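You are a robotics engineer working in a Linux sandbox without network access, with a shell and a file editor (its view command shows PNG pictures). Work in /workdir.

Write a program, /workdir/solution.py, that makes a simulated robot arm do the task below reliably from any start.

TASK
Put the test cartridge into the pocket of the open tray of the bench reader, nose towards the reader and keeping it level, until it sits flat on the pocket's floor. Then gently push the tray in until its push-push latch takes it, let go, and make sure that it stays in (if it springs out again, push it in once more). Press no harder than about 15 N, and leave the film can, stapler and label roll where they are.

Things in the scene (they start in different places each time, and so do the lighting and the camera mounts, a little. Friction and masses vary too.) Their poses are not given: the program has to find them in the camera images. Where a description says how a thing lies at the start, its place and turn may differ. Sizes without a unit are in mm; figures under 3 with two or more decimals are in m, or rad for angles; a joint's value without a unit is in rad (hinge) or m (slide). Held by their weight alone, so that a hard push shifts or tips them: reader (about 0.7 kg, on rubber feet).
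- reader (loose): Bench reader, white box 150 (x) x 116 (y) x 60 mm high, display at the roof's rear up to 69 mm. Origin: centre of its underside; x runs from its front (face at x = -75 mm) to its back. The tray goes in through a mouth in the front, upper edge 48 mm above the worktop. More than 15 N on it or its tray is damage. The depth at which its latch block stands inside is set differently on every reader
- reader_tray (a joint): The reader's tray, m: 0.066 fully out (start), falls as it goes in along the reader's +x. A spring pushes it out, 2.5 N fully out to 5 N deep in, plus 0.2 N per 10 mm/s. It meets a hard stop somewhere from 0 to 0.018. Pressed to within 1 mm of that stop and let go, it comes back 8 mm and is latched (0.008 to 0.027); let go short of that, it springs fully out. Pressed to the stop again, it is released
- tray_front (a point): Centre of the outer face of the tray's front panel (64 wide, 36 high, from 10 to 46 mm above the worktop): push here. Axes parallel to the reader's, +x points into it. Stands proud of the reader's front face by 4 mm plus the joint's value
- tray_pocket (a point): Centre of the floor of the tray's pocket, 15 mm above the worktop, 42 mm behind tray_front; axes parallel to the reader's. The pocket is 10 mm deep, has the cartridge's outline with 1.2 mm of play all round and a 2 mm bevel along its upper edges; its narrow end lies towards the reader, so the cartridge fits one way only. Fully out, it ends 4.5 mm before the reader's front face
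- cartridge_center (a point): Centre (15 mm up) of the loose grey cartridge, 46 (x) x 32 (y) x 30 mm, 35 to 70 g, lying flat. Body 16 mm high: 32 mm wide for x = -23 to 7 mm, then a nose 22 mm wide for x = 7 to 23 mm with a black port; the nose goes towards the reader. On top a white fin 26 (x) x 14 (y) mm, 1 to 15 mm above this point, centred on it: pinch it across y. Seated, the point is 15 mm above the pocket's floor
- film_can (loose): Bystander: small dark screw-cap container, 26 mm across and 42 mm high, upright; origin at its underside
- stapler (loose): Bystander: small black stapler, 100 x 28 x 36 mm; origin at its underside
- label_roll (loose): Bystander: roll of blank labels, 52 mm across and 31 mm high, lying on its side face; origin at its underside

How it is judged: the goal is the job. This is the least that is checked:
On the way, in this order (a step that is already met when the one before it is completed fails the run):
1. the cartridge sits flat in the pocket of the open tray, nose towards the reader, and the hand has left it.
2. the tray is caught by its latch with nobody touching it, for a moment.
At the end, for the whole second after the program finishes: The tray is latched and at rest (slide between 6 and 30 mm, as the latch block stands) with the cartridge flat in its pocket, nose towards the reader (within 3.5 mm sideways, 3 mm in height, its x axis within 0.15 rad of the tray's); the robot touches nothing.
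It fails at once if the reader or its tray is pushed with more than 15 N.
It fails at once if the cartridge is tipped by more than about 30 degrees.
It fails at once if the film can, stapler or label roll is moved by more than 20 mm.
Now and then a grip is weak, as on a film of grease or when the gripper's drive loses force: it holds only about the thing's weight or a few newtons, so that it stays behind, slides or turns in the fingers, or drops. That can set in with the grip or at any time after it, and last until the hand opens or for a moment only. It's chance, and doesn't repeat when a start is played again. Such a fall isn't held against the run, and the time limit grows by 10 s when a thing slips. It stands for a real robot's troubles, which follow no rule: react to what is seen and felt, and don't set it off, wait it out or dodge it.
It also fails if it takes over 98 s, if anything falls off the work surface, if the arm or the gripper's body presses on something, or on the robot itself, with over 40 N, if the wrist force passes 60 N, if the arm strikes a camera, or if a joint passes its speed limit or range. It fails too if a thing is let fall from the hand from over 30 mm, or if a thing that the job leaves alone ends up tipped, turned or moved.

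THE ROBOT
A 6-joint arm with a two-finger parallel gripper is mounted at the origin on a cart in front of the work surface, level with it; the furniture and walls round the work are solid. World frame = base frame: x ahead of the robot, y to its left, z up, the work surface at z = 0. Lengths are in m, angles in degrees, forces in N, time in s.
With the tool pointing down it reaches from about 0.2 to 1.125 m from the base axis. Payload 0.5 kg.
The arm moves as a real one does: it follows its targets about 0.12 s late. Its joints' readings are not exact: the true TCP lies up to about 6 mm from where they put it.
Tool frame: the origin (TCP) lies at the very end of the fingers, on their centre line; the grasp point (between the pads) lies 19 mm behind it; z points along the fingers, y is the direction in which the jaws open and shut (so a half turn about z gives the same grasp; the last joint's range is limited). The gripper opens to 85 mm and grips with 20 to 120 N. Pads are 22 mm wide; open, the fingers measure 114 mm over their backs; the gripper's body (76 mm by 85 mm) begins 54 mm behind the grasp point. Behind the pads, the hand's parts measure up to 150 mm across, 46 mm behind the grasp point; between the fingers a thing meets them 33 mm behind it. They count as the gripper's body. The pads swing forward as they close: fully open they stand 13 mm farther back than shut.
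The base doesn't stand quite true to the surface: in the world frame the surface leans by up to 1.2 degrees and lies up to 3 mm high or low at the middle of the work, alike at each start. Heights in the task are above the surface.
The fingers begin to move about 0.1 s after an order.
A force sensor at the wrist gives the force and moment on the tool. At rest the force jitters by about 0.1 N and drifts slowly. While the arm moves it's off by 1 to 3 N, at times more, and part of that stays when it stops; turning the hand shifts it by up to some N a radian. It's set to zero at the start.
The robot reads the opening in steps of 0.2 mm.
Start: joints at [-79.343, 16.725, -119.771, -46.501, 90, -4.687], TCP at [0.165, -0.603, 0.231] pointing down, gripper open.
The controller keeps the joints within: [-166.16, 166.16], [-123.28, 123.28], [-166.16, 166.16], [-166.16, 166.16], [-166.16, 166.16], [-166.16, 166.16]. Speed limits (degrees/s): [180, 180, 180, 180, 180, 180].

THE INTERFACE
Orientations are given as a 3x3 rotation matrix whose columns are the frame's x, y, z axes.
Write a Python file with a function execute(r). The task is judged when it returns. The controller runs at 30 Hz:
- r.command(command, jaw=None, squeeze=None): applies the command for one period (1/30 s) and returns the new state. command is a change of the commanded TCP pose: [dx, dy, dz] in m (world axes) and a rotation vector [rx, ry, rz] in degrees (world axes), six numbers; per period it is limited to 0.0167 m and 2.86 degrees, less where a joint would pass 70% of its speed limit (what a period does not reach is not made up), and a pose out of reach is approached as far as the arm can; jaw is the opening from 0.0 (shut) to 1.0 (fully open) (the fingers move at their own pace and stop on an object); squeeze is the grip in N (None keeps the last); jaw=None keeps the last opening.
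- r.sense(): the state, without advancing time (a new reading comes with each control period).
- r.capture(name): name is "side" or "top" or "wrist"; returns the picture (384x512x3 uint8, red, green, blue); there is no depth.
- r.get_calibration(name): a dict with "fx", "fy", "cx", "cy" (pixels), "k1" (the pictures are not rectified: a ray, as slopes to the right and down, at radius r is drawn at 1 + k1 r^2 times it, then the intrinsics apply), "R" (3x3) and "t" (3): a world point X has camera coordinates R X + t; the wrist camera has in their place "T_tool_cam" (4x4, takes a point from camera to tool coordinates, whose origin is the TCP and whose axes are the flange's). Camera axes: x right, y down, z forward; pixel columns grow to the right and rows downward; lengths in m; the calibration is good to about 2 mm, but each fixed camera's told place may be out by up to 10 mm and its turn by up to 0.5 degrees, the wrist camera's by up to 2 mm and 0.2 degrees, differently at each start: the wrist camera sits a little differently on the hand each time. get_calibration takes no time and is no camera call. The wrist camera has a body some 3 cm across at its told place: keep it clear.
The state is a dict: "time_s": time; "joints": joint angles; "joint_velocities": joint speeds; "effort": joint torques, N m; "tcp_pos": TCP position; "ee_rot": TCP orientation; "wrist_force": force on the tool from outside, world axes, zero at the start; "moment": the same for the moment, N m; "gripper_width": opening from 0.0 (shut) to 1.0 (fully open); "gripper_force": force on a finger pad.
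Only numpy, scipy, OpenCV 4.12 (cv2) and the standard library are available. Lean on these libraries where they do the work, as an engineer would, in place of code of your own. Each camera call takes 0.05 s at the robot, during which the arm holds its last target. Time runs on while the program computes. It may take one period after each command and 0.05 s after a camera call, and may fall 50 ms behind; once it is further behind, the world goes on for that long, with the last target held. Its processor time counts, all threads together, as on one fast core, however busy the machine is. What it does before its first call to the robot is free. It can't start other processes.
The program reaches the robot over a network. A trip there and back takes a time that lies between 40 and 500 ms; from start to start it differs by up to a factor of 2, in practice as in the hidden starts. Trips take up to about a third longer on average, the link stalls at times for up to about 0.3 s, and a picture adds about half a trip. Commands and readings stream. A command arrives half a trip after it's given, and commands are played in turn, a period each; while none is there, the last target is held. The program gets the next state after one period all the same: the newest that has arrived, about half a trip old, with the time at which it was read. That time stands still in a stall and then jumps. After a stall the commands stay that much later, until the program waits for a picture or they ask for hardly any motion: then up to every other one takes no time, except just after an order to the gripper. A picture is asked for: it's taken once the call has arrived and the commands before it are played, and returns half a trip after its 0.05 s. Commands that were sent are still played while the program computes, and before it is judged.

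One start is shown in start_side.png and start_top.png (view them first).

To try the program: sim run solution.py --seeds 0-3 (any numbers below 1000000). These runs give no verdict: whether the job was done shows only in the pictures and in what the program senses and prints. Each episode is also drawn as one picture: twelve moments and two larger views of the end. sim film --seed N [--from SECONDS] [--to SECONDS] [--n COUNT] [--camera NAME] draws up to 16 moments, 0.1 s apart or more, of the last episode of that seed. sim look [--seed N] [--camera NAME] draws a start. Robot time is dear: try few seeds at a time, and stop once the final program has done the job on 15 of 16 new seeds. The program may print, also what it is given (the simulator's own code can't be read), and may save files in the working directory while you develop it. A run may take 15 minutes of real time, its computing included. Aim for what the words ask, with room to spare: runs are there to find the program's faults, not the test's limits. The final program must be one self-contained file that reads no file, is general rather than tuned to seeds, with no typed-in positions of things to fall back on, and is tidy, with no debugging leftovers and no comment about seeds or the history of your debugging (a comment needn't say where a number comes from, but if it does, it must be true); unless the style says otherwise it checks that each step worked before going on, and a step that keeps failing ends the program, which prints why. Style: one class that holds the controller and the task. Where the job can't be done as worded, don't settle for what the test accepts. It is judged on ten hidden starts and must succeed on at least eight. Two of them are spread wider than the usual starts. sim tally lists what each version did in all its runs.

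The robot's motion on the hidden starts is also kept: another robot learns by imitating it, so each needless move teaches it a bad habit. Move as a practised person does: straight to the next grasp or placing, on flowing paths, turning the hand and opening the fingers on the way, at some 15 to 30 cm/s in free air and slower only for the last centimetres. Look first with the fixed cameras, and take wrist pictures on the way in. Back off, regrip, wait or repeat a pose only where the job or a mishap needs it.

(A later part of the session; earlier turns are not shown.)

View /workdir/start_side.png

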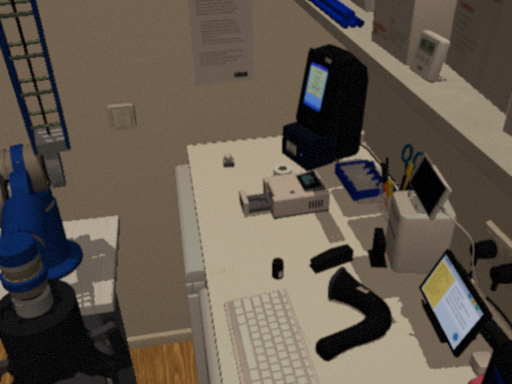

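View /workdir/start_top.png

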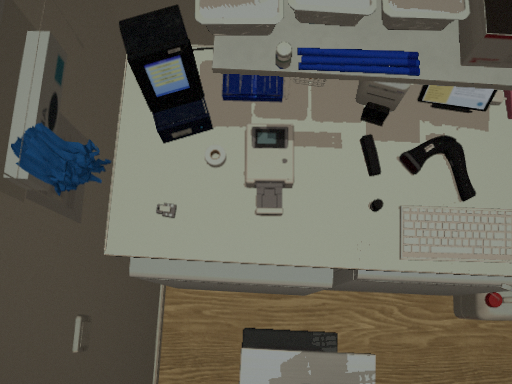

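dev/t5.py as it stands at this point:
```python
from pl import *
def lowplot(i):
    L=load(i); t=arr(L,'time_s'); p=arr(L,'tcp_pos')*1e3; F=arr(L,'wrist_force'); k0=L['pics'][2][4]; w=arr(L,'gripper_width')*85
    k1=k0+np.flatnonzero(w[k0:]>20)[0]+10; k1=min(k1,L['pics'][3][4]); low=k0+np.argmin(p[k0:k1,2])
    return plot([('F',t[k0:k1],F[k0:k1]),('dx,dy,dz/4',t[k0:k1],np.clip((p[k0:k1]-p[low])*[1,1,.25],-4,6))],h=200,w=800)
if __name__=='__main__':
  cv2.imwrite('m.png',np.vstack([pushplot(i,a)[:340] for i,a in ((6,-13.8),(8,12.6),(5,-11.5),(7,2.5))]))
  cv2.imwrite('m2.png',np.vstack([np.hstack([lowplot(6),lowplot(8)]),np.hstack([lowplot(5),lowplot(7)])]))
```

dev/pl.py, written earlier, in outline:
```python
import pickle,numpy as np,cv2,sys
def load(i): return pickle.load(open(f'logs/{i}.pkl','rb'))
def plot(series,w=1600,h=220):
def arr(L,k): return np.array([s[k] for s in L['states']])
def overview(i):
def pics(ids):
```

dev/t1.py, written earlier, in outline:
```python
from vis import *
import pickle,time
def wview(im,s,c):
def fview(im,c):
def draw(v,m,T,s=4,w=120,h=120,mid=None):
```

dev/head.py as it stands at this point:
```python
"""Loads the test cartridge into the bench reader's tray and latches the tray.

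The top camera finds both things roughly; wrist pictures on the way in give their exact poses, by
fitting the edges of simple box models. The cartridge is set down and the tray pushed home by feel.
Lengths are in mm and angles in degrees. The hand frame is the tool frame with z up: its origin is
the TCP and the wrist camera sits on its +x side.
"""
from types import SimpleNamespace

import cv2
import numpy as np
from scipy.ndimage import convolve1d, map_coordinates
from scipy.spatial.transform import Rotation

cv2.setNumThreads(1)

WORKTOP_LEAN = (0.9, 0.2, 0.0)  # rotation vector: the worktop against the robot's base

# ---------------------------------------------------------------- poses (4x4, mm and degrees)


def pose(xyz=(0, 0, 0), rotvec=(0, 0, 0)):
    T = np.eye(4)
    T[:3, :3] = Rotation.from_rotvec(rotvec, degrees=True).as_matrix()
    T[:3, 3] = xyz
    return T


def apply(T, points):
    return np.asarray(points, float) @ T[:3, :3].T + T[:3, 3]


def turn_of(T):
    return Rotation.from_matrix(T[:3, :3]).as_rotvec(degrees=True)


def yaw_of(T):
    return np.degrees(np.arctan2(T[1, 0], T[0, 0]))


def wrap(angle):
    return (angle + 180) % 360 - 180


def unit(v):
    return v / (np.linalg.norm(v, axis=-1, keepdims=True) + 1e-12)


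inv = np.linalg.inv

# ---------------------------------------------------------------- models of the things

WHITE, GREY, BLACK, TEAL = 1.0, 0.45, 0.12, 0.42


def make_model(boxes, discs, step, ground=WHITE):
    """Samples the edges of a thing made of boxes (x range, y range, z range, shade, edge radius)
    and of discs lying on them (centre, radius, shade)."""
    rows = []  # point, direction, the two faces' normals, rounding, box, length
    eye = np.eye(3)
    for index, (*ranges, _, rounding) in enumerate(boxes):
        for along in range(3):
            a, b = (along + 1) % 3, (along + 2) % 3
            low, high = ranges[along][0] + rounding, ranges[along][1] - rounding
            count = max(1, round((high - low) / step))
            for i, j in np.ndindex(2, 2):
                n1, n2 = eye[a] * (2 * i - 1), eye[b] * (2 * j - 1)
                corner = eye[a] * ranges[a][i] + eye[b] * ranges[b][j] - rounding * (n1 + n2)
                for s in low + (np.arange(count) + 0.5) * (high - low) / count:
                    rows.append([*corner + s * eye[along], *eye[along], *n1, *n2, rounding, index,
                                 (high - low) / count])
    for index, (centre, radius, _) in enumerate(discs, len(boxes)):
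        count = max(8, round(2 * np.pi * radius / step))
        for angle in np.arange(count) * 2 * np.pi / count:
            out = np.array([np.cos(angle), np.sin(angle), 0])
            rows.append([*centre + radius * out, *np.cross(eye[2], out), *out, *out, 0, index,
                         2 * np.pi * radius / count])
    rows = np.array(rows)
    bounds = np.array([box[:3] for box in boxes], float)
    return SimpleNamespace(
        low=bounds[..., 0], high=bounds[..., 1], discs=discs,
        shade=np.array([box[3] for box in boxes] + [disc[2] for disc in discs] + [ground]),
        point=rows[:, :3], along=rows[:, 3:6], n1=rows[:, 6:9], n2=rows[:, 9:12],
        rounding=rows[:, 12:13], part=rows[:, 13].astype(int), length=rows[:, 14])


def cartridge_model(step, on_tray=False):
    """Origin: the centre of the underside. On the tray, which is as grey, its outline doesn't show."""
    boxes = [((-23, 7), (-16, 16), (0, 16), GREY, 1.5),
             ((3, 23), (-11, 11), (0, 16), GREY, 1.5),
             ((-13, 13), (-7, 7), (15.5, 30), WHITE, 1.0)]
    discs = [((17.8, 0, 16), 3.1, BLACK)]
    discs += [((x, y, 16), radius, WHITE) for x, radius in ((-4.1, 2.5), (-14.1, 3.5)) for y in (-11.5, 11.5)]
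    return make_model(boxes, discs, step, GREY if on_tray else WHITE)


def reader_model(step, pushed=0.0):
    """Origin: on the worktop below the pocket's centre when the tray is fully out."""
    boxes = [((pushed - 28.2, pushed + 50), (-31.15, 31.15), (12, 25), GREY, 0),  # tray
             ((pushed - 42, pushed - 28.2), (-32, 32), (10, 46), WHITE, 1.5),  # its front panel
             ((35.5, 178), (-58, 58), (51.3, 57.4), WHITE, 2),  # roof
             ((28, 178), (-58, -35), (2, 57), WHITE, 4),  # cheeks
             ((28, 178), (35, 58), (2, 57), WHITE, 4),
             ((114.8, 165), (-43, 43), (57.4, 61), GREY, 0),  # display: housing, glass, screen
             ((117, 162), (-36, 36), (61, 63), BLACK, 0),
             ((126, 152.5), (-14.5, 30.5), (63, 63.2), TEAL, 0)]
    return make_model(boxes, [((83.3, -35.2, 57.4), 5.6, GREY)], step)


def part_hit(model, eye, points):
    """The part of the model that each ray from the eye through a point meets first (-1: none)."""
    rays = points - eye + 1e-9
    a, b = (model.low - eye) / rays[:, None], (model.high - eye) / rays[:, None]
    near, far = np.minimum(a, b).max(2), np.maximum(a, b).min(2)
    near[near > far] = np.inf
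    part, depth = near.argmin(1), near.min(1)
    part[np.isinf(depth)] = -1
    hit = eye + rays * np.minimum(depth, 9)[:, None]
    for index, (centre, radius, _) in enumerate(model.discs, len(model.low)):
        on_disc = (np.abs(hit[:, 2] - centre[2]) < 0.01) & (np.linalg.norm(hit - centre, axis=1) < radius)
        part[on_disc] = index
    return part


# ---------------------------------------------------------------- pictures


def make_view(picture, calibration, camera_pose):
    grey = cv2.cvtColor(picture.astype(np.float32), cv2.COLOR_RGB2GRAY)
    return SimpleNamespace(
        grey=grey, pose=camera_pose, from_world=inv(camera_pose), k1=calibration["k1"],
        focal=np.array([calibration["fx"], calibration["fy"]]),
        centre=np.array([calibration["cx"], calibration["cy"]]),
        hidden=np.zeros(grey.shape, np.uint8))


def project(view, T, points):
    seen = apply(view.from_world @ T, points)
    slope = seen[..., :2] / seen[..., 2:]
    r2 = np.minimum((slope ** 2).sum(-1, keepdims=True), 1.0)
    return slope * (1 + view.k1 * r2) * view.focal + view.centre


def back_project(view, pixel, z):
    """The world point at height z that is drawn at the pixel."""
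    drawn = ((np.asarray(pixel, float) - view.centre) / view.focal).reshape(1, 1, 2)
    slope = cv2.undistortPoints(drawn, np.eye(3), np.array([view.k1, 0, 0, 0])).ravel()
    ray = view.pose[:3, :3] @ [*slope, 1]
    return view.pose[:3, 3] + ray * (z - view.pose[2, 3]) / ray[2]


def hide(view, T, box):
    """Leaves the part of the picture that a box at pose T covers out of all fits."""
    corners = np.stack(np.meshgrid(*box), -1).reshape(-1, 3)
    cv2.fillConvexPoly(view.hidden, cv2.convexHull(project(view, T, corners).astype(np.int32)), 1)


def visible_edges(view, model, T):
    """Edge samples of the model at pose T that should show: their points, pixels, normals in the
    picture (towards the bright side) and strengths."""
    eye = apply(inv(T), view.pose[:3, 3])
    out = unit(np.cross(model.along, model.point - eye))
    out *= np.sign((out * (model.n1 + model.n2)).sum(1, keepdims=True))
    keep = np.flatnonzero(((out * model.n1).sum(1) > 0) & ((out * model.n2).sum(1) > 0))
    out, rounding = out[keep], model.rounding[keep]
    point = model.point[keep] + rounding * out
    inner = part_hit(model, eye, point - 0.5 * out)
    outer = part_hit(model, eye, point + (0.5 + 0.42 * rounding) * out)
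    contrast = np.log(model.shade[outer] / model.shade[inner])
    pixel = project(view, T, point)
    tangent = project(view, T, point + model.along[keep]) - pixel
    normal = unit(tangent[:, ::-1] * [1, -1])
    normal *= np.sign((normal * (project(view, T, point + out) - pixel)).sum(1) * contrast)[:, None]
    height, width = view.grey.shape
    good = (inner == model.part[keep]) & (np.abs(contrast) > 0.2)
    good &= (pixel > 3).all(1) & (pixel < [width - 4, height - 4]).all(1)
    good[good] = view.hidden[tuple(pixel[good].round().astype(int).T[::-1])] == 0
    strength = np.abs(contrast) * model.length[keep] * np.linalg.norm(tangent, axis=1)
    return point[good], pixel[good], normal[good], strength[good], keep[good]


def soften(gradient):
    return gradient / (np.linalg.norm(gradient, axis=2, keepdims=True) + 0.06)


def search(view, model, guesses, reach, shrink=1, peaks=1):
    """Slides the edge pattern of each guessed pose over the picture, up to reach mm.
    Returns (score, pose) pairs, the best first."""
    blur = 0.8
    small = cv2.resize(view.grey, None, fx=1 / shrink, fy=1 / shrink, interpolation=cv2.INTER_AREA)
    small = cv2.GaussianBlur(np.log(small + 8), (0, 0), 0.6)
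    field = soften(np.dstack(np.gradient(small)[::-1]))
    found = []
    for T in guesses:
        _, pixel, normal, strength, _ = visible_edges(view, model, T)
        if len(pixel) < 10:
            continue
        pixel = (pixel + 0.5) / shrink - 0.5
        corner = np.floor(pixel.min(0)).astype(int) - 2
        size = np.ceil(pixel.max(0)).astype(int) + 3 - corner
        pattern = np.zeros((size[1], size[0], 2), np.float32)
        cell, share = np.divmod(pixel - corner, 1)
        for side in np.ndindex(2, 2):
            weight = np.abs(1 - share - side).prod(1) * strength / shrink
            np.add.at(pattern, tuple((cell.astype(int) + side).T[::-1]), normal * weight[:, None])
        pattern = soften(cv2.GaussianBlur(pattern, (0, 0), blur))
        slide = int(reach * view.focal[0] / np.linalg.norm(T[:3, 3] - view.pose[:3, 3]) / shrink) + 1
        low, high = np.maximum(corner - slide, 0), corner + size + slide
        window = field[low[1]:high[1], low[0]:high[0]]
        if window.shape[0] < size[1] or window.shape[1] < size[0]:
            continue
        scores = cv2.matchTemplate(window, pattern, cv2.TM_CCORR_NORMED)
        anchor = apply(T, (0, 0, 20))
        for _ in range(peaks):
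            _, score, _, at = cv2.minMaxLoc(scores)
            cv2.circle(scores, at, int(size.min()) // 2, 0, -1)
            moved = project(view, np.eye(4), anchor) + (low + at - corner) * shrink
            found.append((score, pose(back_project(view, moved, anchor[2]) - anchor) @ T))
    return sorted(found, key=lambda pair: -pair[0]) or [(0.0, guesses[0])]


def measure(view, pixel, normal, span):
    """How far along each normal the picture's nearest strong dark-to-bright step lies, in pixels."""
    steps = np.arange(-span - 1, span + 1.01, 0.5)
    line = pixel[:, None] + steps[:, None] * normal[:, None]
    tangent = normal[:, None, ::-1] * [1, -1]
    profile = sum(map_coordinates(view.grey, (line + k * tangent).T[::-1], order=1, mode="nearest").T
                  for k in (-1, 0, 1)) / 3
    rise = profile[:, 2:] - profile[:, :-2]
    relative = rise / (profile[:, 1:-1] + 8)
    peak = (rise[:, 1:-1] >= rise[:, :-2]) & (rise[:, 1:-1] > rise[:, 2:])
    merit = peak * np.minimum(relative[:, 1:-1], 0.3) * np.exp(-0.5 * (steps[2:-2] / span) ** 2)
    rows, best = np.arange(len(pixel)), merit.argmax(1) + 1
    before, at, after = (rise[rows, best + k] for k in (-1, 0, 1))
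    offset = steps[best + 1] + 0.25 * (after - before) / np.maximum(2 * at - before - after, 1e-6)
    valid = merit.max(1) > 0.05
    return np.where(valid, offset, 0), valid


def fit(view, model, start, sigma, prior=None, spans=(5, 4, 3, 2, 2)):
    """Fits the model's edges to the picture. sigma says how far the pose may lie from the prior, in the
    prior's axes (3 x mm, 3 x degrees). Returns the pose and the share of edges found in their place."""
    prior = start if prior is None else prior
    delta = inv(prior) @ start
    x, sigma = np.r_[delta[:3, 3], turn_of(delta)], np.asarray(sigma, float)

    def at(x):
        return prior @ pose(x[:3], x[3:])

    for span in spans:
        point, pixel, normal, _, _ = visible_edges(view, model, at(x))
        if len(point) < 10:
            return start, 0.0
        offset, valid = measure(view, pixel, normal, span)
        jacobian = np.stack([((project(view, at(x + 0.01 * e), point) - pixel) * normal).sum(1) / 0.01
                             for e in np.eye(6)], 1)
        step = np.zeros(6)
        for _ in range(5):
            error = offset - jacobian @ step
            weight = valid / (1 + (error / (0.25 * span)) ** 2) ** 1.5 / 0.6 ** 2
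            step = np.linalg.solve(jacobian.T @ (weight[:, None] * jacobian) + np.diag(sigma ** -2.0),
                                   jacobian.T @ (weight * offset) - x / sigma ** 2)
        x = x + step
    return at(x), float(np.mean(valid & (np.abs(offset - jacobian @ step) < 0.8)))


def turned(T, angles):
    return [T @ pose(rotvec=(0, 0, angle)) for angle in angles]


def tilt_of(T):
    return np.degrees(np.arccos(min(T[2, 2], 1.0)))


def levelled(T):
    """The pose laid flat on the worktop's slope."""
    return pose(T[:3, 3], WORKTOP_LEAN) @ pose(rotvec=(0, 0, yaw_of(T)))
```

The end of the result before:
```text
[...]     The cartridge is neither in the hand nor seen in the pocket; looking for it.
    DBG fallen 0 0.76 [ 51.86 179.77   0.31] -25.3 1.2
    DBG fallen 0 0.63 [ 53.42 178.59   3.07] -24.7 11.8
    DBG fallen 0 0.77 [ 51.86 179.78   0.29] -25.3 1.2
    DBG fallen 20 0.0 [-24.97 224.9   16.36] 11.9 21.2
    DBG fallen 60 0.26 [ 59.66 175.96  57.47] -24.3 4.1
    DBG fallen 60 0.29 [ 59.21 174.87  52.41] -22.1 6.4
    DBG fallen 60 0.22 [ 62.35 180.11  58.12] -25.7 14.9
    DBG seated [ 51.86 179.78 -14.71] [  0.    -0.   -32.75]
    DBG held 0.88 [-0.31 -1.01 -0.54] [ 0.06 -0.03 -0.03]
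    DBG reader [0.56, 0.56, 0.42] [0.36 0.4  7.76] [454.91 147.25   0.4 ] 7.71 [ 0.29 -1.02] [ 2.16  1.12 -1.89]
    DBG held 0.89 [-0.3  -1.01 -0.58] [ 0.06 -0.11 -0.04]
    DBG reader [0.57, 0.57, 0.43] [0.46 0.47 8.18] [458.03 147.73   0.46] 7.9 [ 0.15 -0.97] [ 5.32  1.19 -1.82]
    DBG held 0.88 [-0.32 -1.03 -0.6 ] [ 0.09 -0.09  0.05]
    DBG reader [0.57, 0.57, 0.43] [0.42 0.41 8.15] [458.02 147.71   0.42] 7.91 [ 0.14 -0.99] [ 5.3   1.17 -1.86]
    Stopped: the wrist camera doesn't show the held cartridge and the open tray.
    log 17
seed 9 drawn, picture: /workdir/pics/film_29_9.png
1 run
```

```bash
cd /workdir/dev; python3 -c "
from t5 import *
cv2.imwrite('m.png',np.vstack([pushplot(15,-7.6),pushplot(16,7.9),overview(17)]))
cv2.imwrite('m2.png',pics([15,16,17]))
"
```

View /workdir/dev/m.png

View /workdir/dev/m2.png

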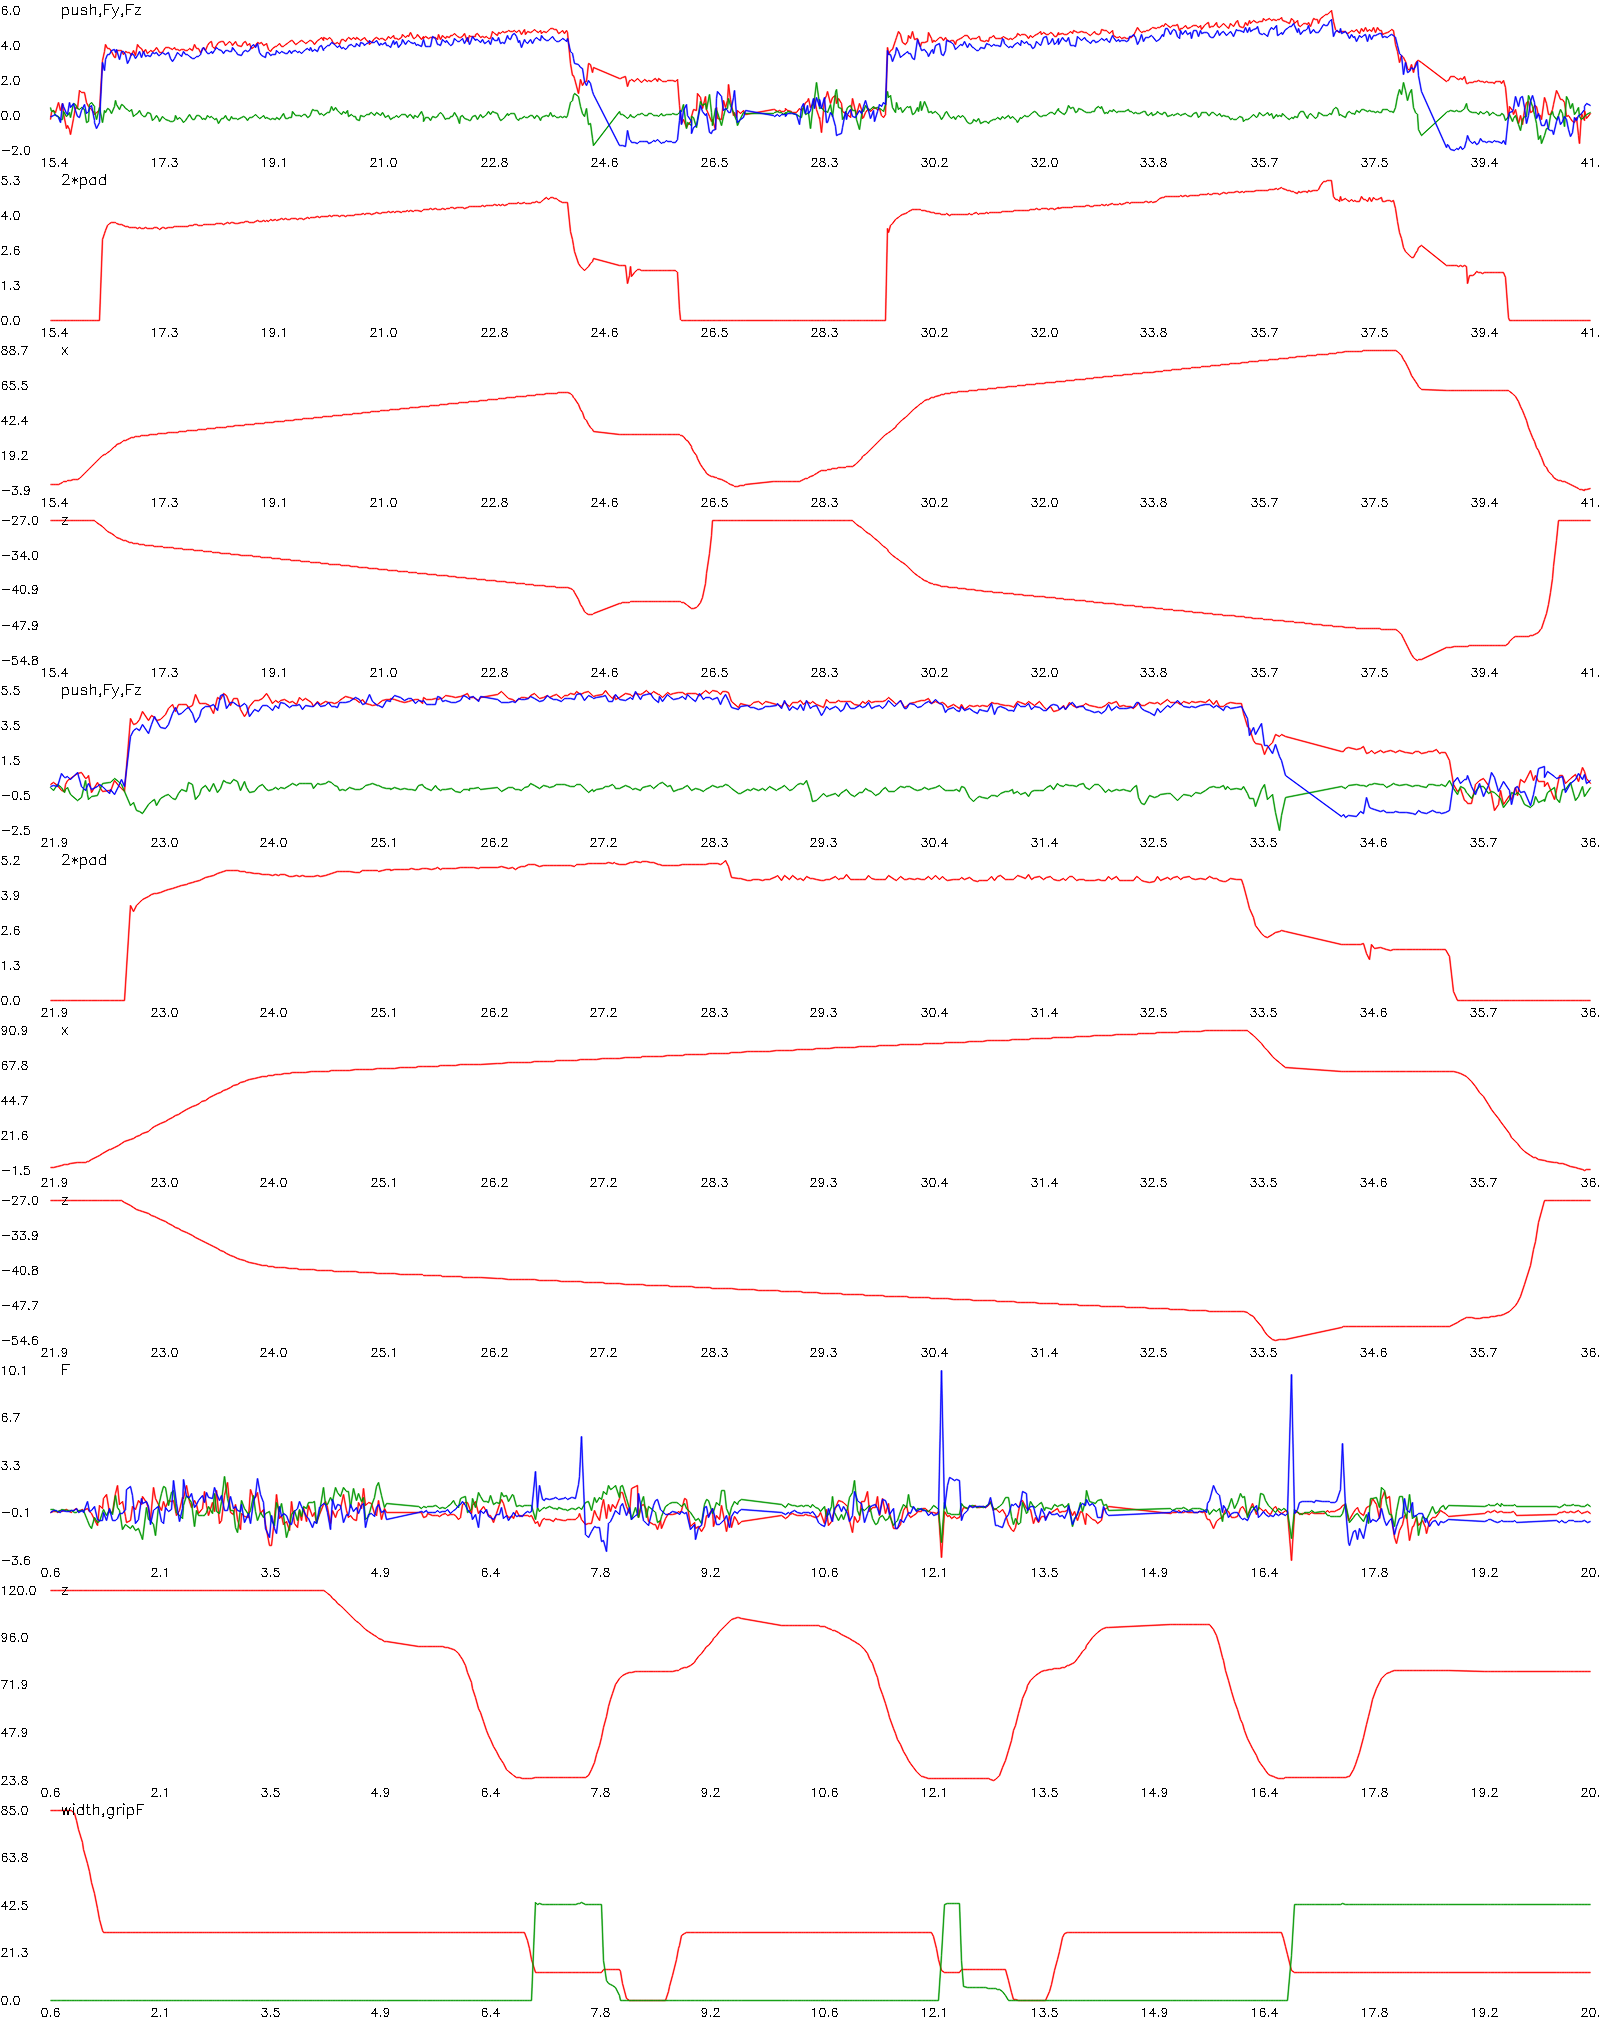

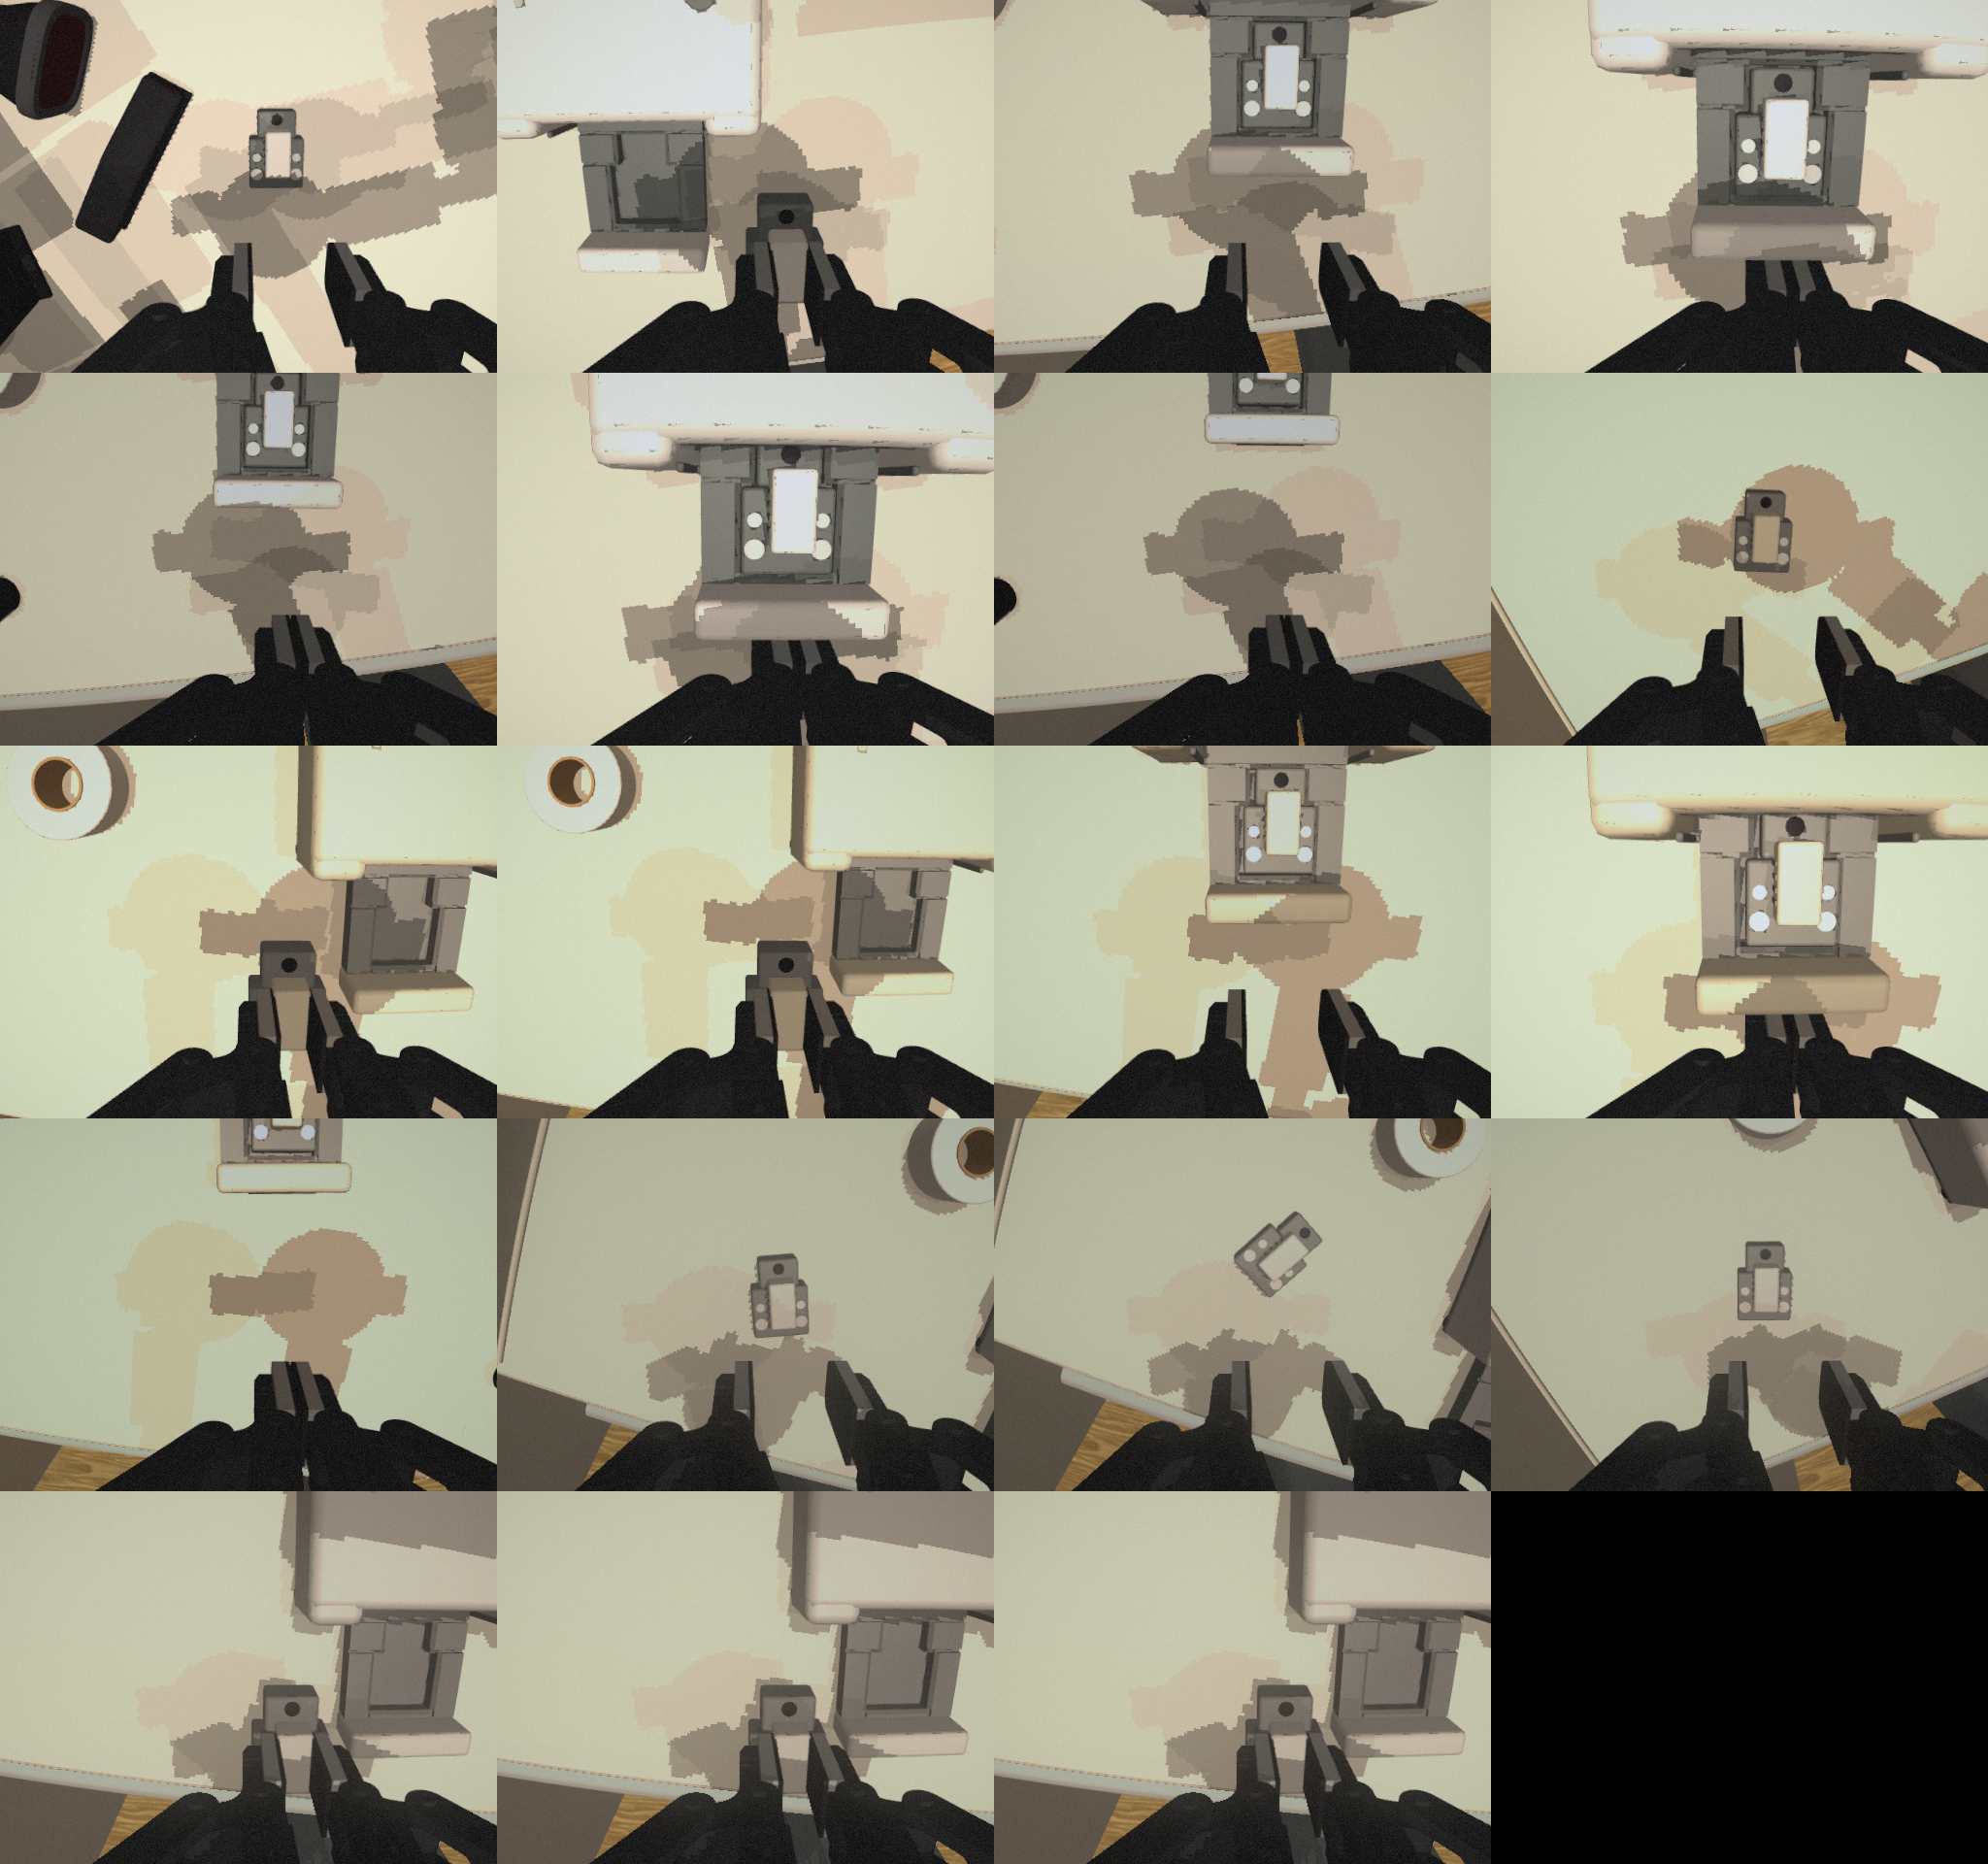

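```bash
cd /workdir/dev; python3 - <<'E'
h=open('head.py').read()
def rep(a,b):
    global h
    assert h.count(a)==1,a
    h=h.replace(a,b)
def between(a,b,new):
    global h
    i=h.index(a); j=h.index(b,i); h=h[:i]+new+h[j:]
between('def make_model','def cartridge_model','''def make_model(step, boxes, discs, creases=(), ground=WHITE):
    """Samples, every `step` mm, the edges of a thing made of boxes (x range, y range, z range, shade,
    edge radius), discs lying on them (centre, radius, shade) and creases, where a level face turns
    into a darker wall (start, end, the wall's normal, box)."""
    rows = []  # point, direction, the two faces' normals, rounding, part, length, is a crease
    axes = np.eye(3)

    def add_line(start, end, n1, n2, rounding, part, crease):
        start, span = np.array(start, float), np.subtract(end, start)
        length = np.linalg.norm(span)
        count = max(1, round(length / step))
        for share in (np.arange(count) + 0.5) / count:
            rows.append([*start + share * span, *unit(span), *n1, *n2, rounding, part, length / count, crease])

    for part, (*ranges, _, rounding) in enumerate(boxes):
        core = np.array(ranges, float) + [rounding, -rounding]
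        for along, i, j in np.ndindex(3, 2, 2):
            a, b = (along + 1) % 3, (along + 2) % 3
            ends = axes[a] * core[a, i] + axes[b] * core[b, j] + np.outer(core[along], axes[along])
            add_line(*ends, axes[a] * (2 * i - 1), axes[b] * (2 * j - 1), rounding, part, False)
    for part, (centre, radius, _) in enumerate(discs, len(boxes)):
        count = max(8, round(2 * np.pi * radius / step))
        for angle in np.arange(count) * 2 * np.pi / count:
            out = np.array([np.cos(angle), np.sin(angle), 0])
            rows.append([*centre + radius * out, *np.cross(axes[2], out), *out, *out, 0, part,
                         2 * np.pi * radius / count, False])
    for start, end, wall, part in creases:
        add_line(start, end, wall, axes[2], 0, part, True)
    rows = np.array(rows)
    bounds = np.array([box[:3] for box in boxes], float)
    return SimpleNamespace(
        low=bounds[..., 0], high=bounds[..., 1], discs=discs,
        shade=np.array([box[3] for box in boxes] + [disc[2] for disc in discs] + [ground]),
        point=rows[:, :3], along=rows[:, 3:6], n1=rows[:, 6:9], n2=rows[:, 9:12], rounding=rows[:, 12:13],
        part=rows[:, 13].astype(int), length=rows[:, 14], crease=rows[:, 15] > 0)


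''')
rep("make_model(boxes, discs, step, GREY if on_tray else WHITE)","make_model(step, boxes, discs, ground=GREY if on_tray else WHITE)")
rep('''    return make_model(boxes, [((83.3, -35.2, 57.4), 5.6, GREY)], step)''','''    creases = [((pushed - 28.6, -29, 45.6), (pushed - 28.6, 29, 45.6), (1, 0, 0), 1)]
    if not pushed:  # the pocket's walls, below their bevel
        creases.append(((-24.2, -16, 23), (-24.2, 16, 23), (1, 0, 0), 0))
        for side in (-1, 1):
            creases.append(((-23, 17.2 * side, 23), (7, 17.2 * side, 23), (0, -side, 0), 0))
            creases.append(((10, 12.2 * side, 23), (23, 12.2 * side, 23), (0, -side, 0), 0))
    return make_model(step, boxes, [((83.3, -35.2, 57.4), 5.6, GREY)], creases)''')
rep('''    keep = np.flatnonzero(((out * model.n1).sum(1) > 0) & ((out * model.n2).sum(1) > 0))
    out, rounding = out[keep], model.rounding[keep]
''','''    outline = ((out * model.n1).sum(1) > 0) & ((out * model.n2).sum(1) > 0)
    wall_shows = (unit(eye - model.point) * model.n1).sum(1) > 0.15
    keep = np.flatnonzero(np.where(model.crease, wall_shows, outline))
    crease, rounding = model.crease[keep], model.rounding[keep]
    out = np.where(crease[:, None], -model.n1[keep], out[keep])
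''')
rep("    contrast = np.log(model.shade[outer] / model.shade[inner])\n","    contrast = np.where(crease, WALL_CONTRAST, np.log(model.shade[outer] / model.shade[inner]))\n")
rep("WHITE, GREY, BLACK, TEAL = 1.0, 0.45, 0.12, 0.42\n","WHITE, GREY, BLACK, TEAL = 1.0, 0.45, 0.12, 0.42\nWALL_CONTRAST = 0.3  # log of how much brighter level faces are than walls\n")
open('head.py','w').write(h)
E
cat > t9.py <<'E'
from pl import *
from head import *
from t1 import wview,show,draw
import t1,head,sys
t1.visible_edges=head.visible_edges
np.set_printoptions(suppress=True,precision=2,linewidth=160)
m=reader_model(2); far=reader_model(5); ims=[]; rng=np.random.default_rng(0)
SET=[(17,4,(458,147.7,.4,7.9)),(13,3,(523.8,52.3,-3.2,-6.4)),(14,2,(491,18.1,-1.6,-3.6)),(15,2,(498.2,149.2,-.2,-7.6)),(16,2,(539.7,53.8,-1.7,7.9)),(4,7,(523.3,113.9,-1.5,11.8))]+[(i,2,T) for i,T in [(11,(526.38,112.77,-.74,13.02)),(12,(438.14,199.96,.32,-11.95)),(9,(505.12,55.15,-3.09,9.94)),(10,(478.26,80.16,-2.12,11.3)),(6,(438.7,129.4,0.4,-13.8)),(5,(513.9,96.8,-2,-11.5)),(7,(496.2,3.4,-3.8,2.5))]]
if __name__=='__main__':
  for i,j,T0 in SET:
    p=load(i)['pics'][j]; v=wview(*p[1:4]); v.hidden=v.hidden.astype(np.uint8); res=[]
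    for k in range(6):
        G=levelled(pose(T0[:3]+rng.uniform(-1,1,3)*[8,8,4],(0,0,T0[3]+rng.uniform(-2,2)))); fits=[]
        for rise in (-5,0,5):
            _,T=search(v,far,turned(G@pose((0,0,rise)),(-2,0,2)),35,shrink=2)[0]
            fits.append(fit(v,m,levelled(T),(20,20,10,.4,.4,10),spans=(4,3,2,2)))
        T,q=max(fits,key=lambda p:p[1]); res.append(np.r_[show(T)[:4]-T0,q])
    res=np.array(res); print(i,np.median(res,0),np.ptp(res,axis=0))
    pt,px,n,_,keep=visible_edges(v,m,T); o,val=measure(v,px,n,2); P=m.point[keep]; c=m.crease[keep]
    G={'panel':c&(P[:,2]>40),'rear':c&(P[:,0]==-24.2),'wall':c&(abs(P[:,1])==17.2),'junc':~c&(abs(P[:,0]+28.2)<.1)&(P[:,2]==25),'lip':m.part[keep]==2}
    print('      ',{k:(round(float(np.median(o[g&val])),2) if (g&val).any() else None,round(float(val[g].mean()),1)) for k,g in G.items() if g.any()})
    ims.append(draw(v,m,T,3,170,190,mid=project(v,T,(0,0,25))))
  cv2.imwrite('m.png',np.vstack([np.hstack(ims[:4]),np.hstack(ims[4:8])]))
E
python3 t9.py
```

View /workdir/dev/m.png

```text
17 [-5.05 -0.79 -0.12 -0.04  0.77] [0.02 0.05 0.05 0.03 0.01]
       {'panel': (-0.47, 1.0), 'rear': (0.15, 1.0), 'wall': (0.05, 1.0), 'junc': (-0.9, 0.0), 'lip': (0.0, 1.0)}
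13 [-0.13 -0.04 -0.18 -0.03  0.88] [0.01 0.   0.01 0.   0.01]
       {'panel': (-0.55, 1.0), 'rear': (0.16, 1.0), 'wall': (0.04, 1.0), 'junc': (0.05, 0.9), 'lip': (0.0, 1.0)}
14 [-0.19 -0.04 -0.15 -0.04  0.74] [0.   0.02 0.03 0.   0.01]
       {'panel': (-0.7, 1.0), 'rear': (0.12, 1.0), 'wall': (-0.0, 1.0), 'junc': (0.06, 0.2), 'lip': (-0.02, 1.0)}
15 [-0.12  0.1  -0.04  0.02  0.87] [10.12  1.3   0.34  0.42  0.44]
       {'panel': (0.56, 0.1), 'rear': (None, 0.0), 'wall': (0.13, 0.9), 'junc': (-0.12, 0.9), 'lip': (-0.14, 0.1)}
16 [-0.01 -0.09 -0.13  0.04  0.82] [0.   0.   0.01 0.   0.  ]
       {'panel': (-0.84, 1.0), 'rear': (0.12, 1.0), 'wall': (-0.03, 1.0), 'junc': (0.04, 0.7), 'lip': (-0.02, 1.0)}
4 [ 0.09 -0.07 -0.06 -0.1   0.75] [0.02 0.   0.01 0.01 0.01]
       {'panel': (-0.56, 1.0), 'rear': (0.28, 1.0), 'wall': (0.15, 1.0), 'junc': (-0.83, 0.1), 'lip': (-0.12, 1.0)}
11 [-0.04 -0.02  0.02 -0.01  0.81] [0.01 0.01 0.02 0.   0.  ]
       {'panel': (-1.17, 0.2), 'rear': (0.37, 1.0), 'wall': (0.06, 1.0), 'junc': (-0.05, 0.9), 'lip': (-0.0, 1.0)}
12 [-0.1   0.13 -0.32  0.    0.81] [0.02 0.01 0.03 0.01 0.01]
       {'panel': (-0.46, 1.0), 'rear': (0.51, 1.0), 'wall': (0.15, 1.0), 'junc': (-0.0, 0.3), 'lip': (-0.06, 1.0)}
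9 [0.03 0.08 0.11 0.11 0.86] [0.01 0.   0.   0.   0.  ]
       {'panel': (-0.59, 1.0), 'rear': (0.37, 0.9), 'wall': (0.05, 1.0), 'junc': (-0.01, 0.9), 'lip': (-0.02, 1.0)}
10 [-0.04  0.05 -0.12 -0.01  0.9 ] [0.01 0.01 0.01 0.01 0.01]
       {'panel': (-0.69, 1.0), 'rear': (0.06, 1.0), 'wall': (0.25, 1.0), 'junc': (0.03, 1.0), 'lip': (-0.14, 1.0)}
6 [ 0.14 -0.01  0.11 -0.02  0.9 ] [0.   0.   0.01 0.01 0.  ]
       {'panel': (-0.61, 1.0), 'rear': (0.07, 1.0), 'wall': (0.27, 1.0), 'junc': (0.02, 1.0), 'lip': (-0.04, 1.0)}
5 [-0.05  0.02 -0.02  0.01  0.88] [12.28  2.4   0.45  0.1   0.47]
       {'panel': (-0.4, 1.0), 'rear': (0.34, 1.0), 'wall': (0.07, 1.0), 'junc': (-0.02, 0.9), 'lip': (0.01, 1.0)}
7 [-0.02 -0.    0.07 -0.05  0.81] [2.66 0.17 0.17 0.19 0.31]
       {'panel': (-0.86, 1.0), 'rear': (0.38, 1.0), 'wall': (0.13, 1.0), 'junc': (-0.03, 0.8), 'lip': (0.01, 1.0)}
```

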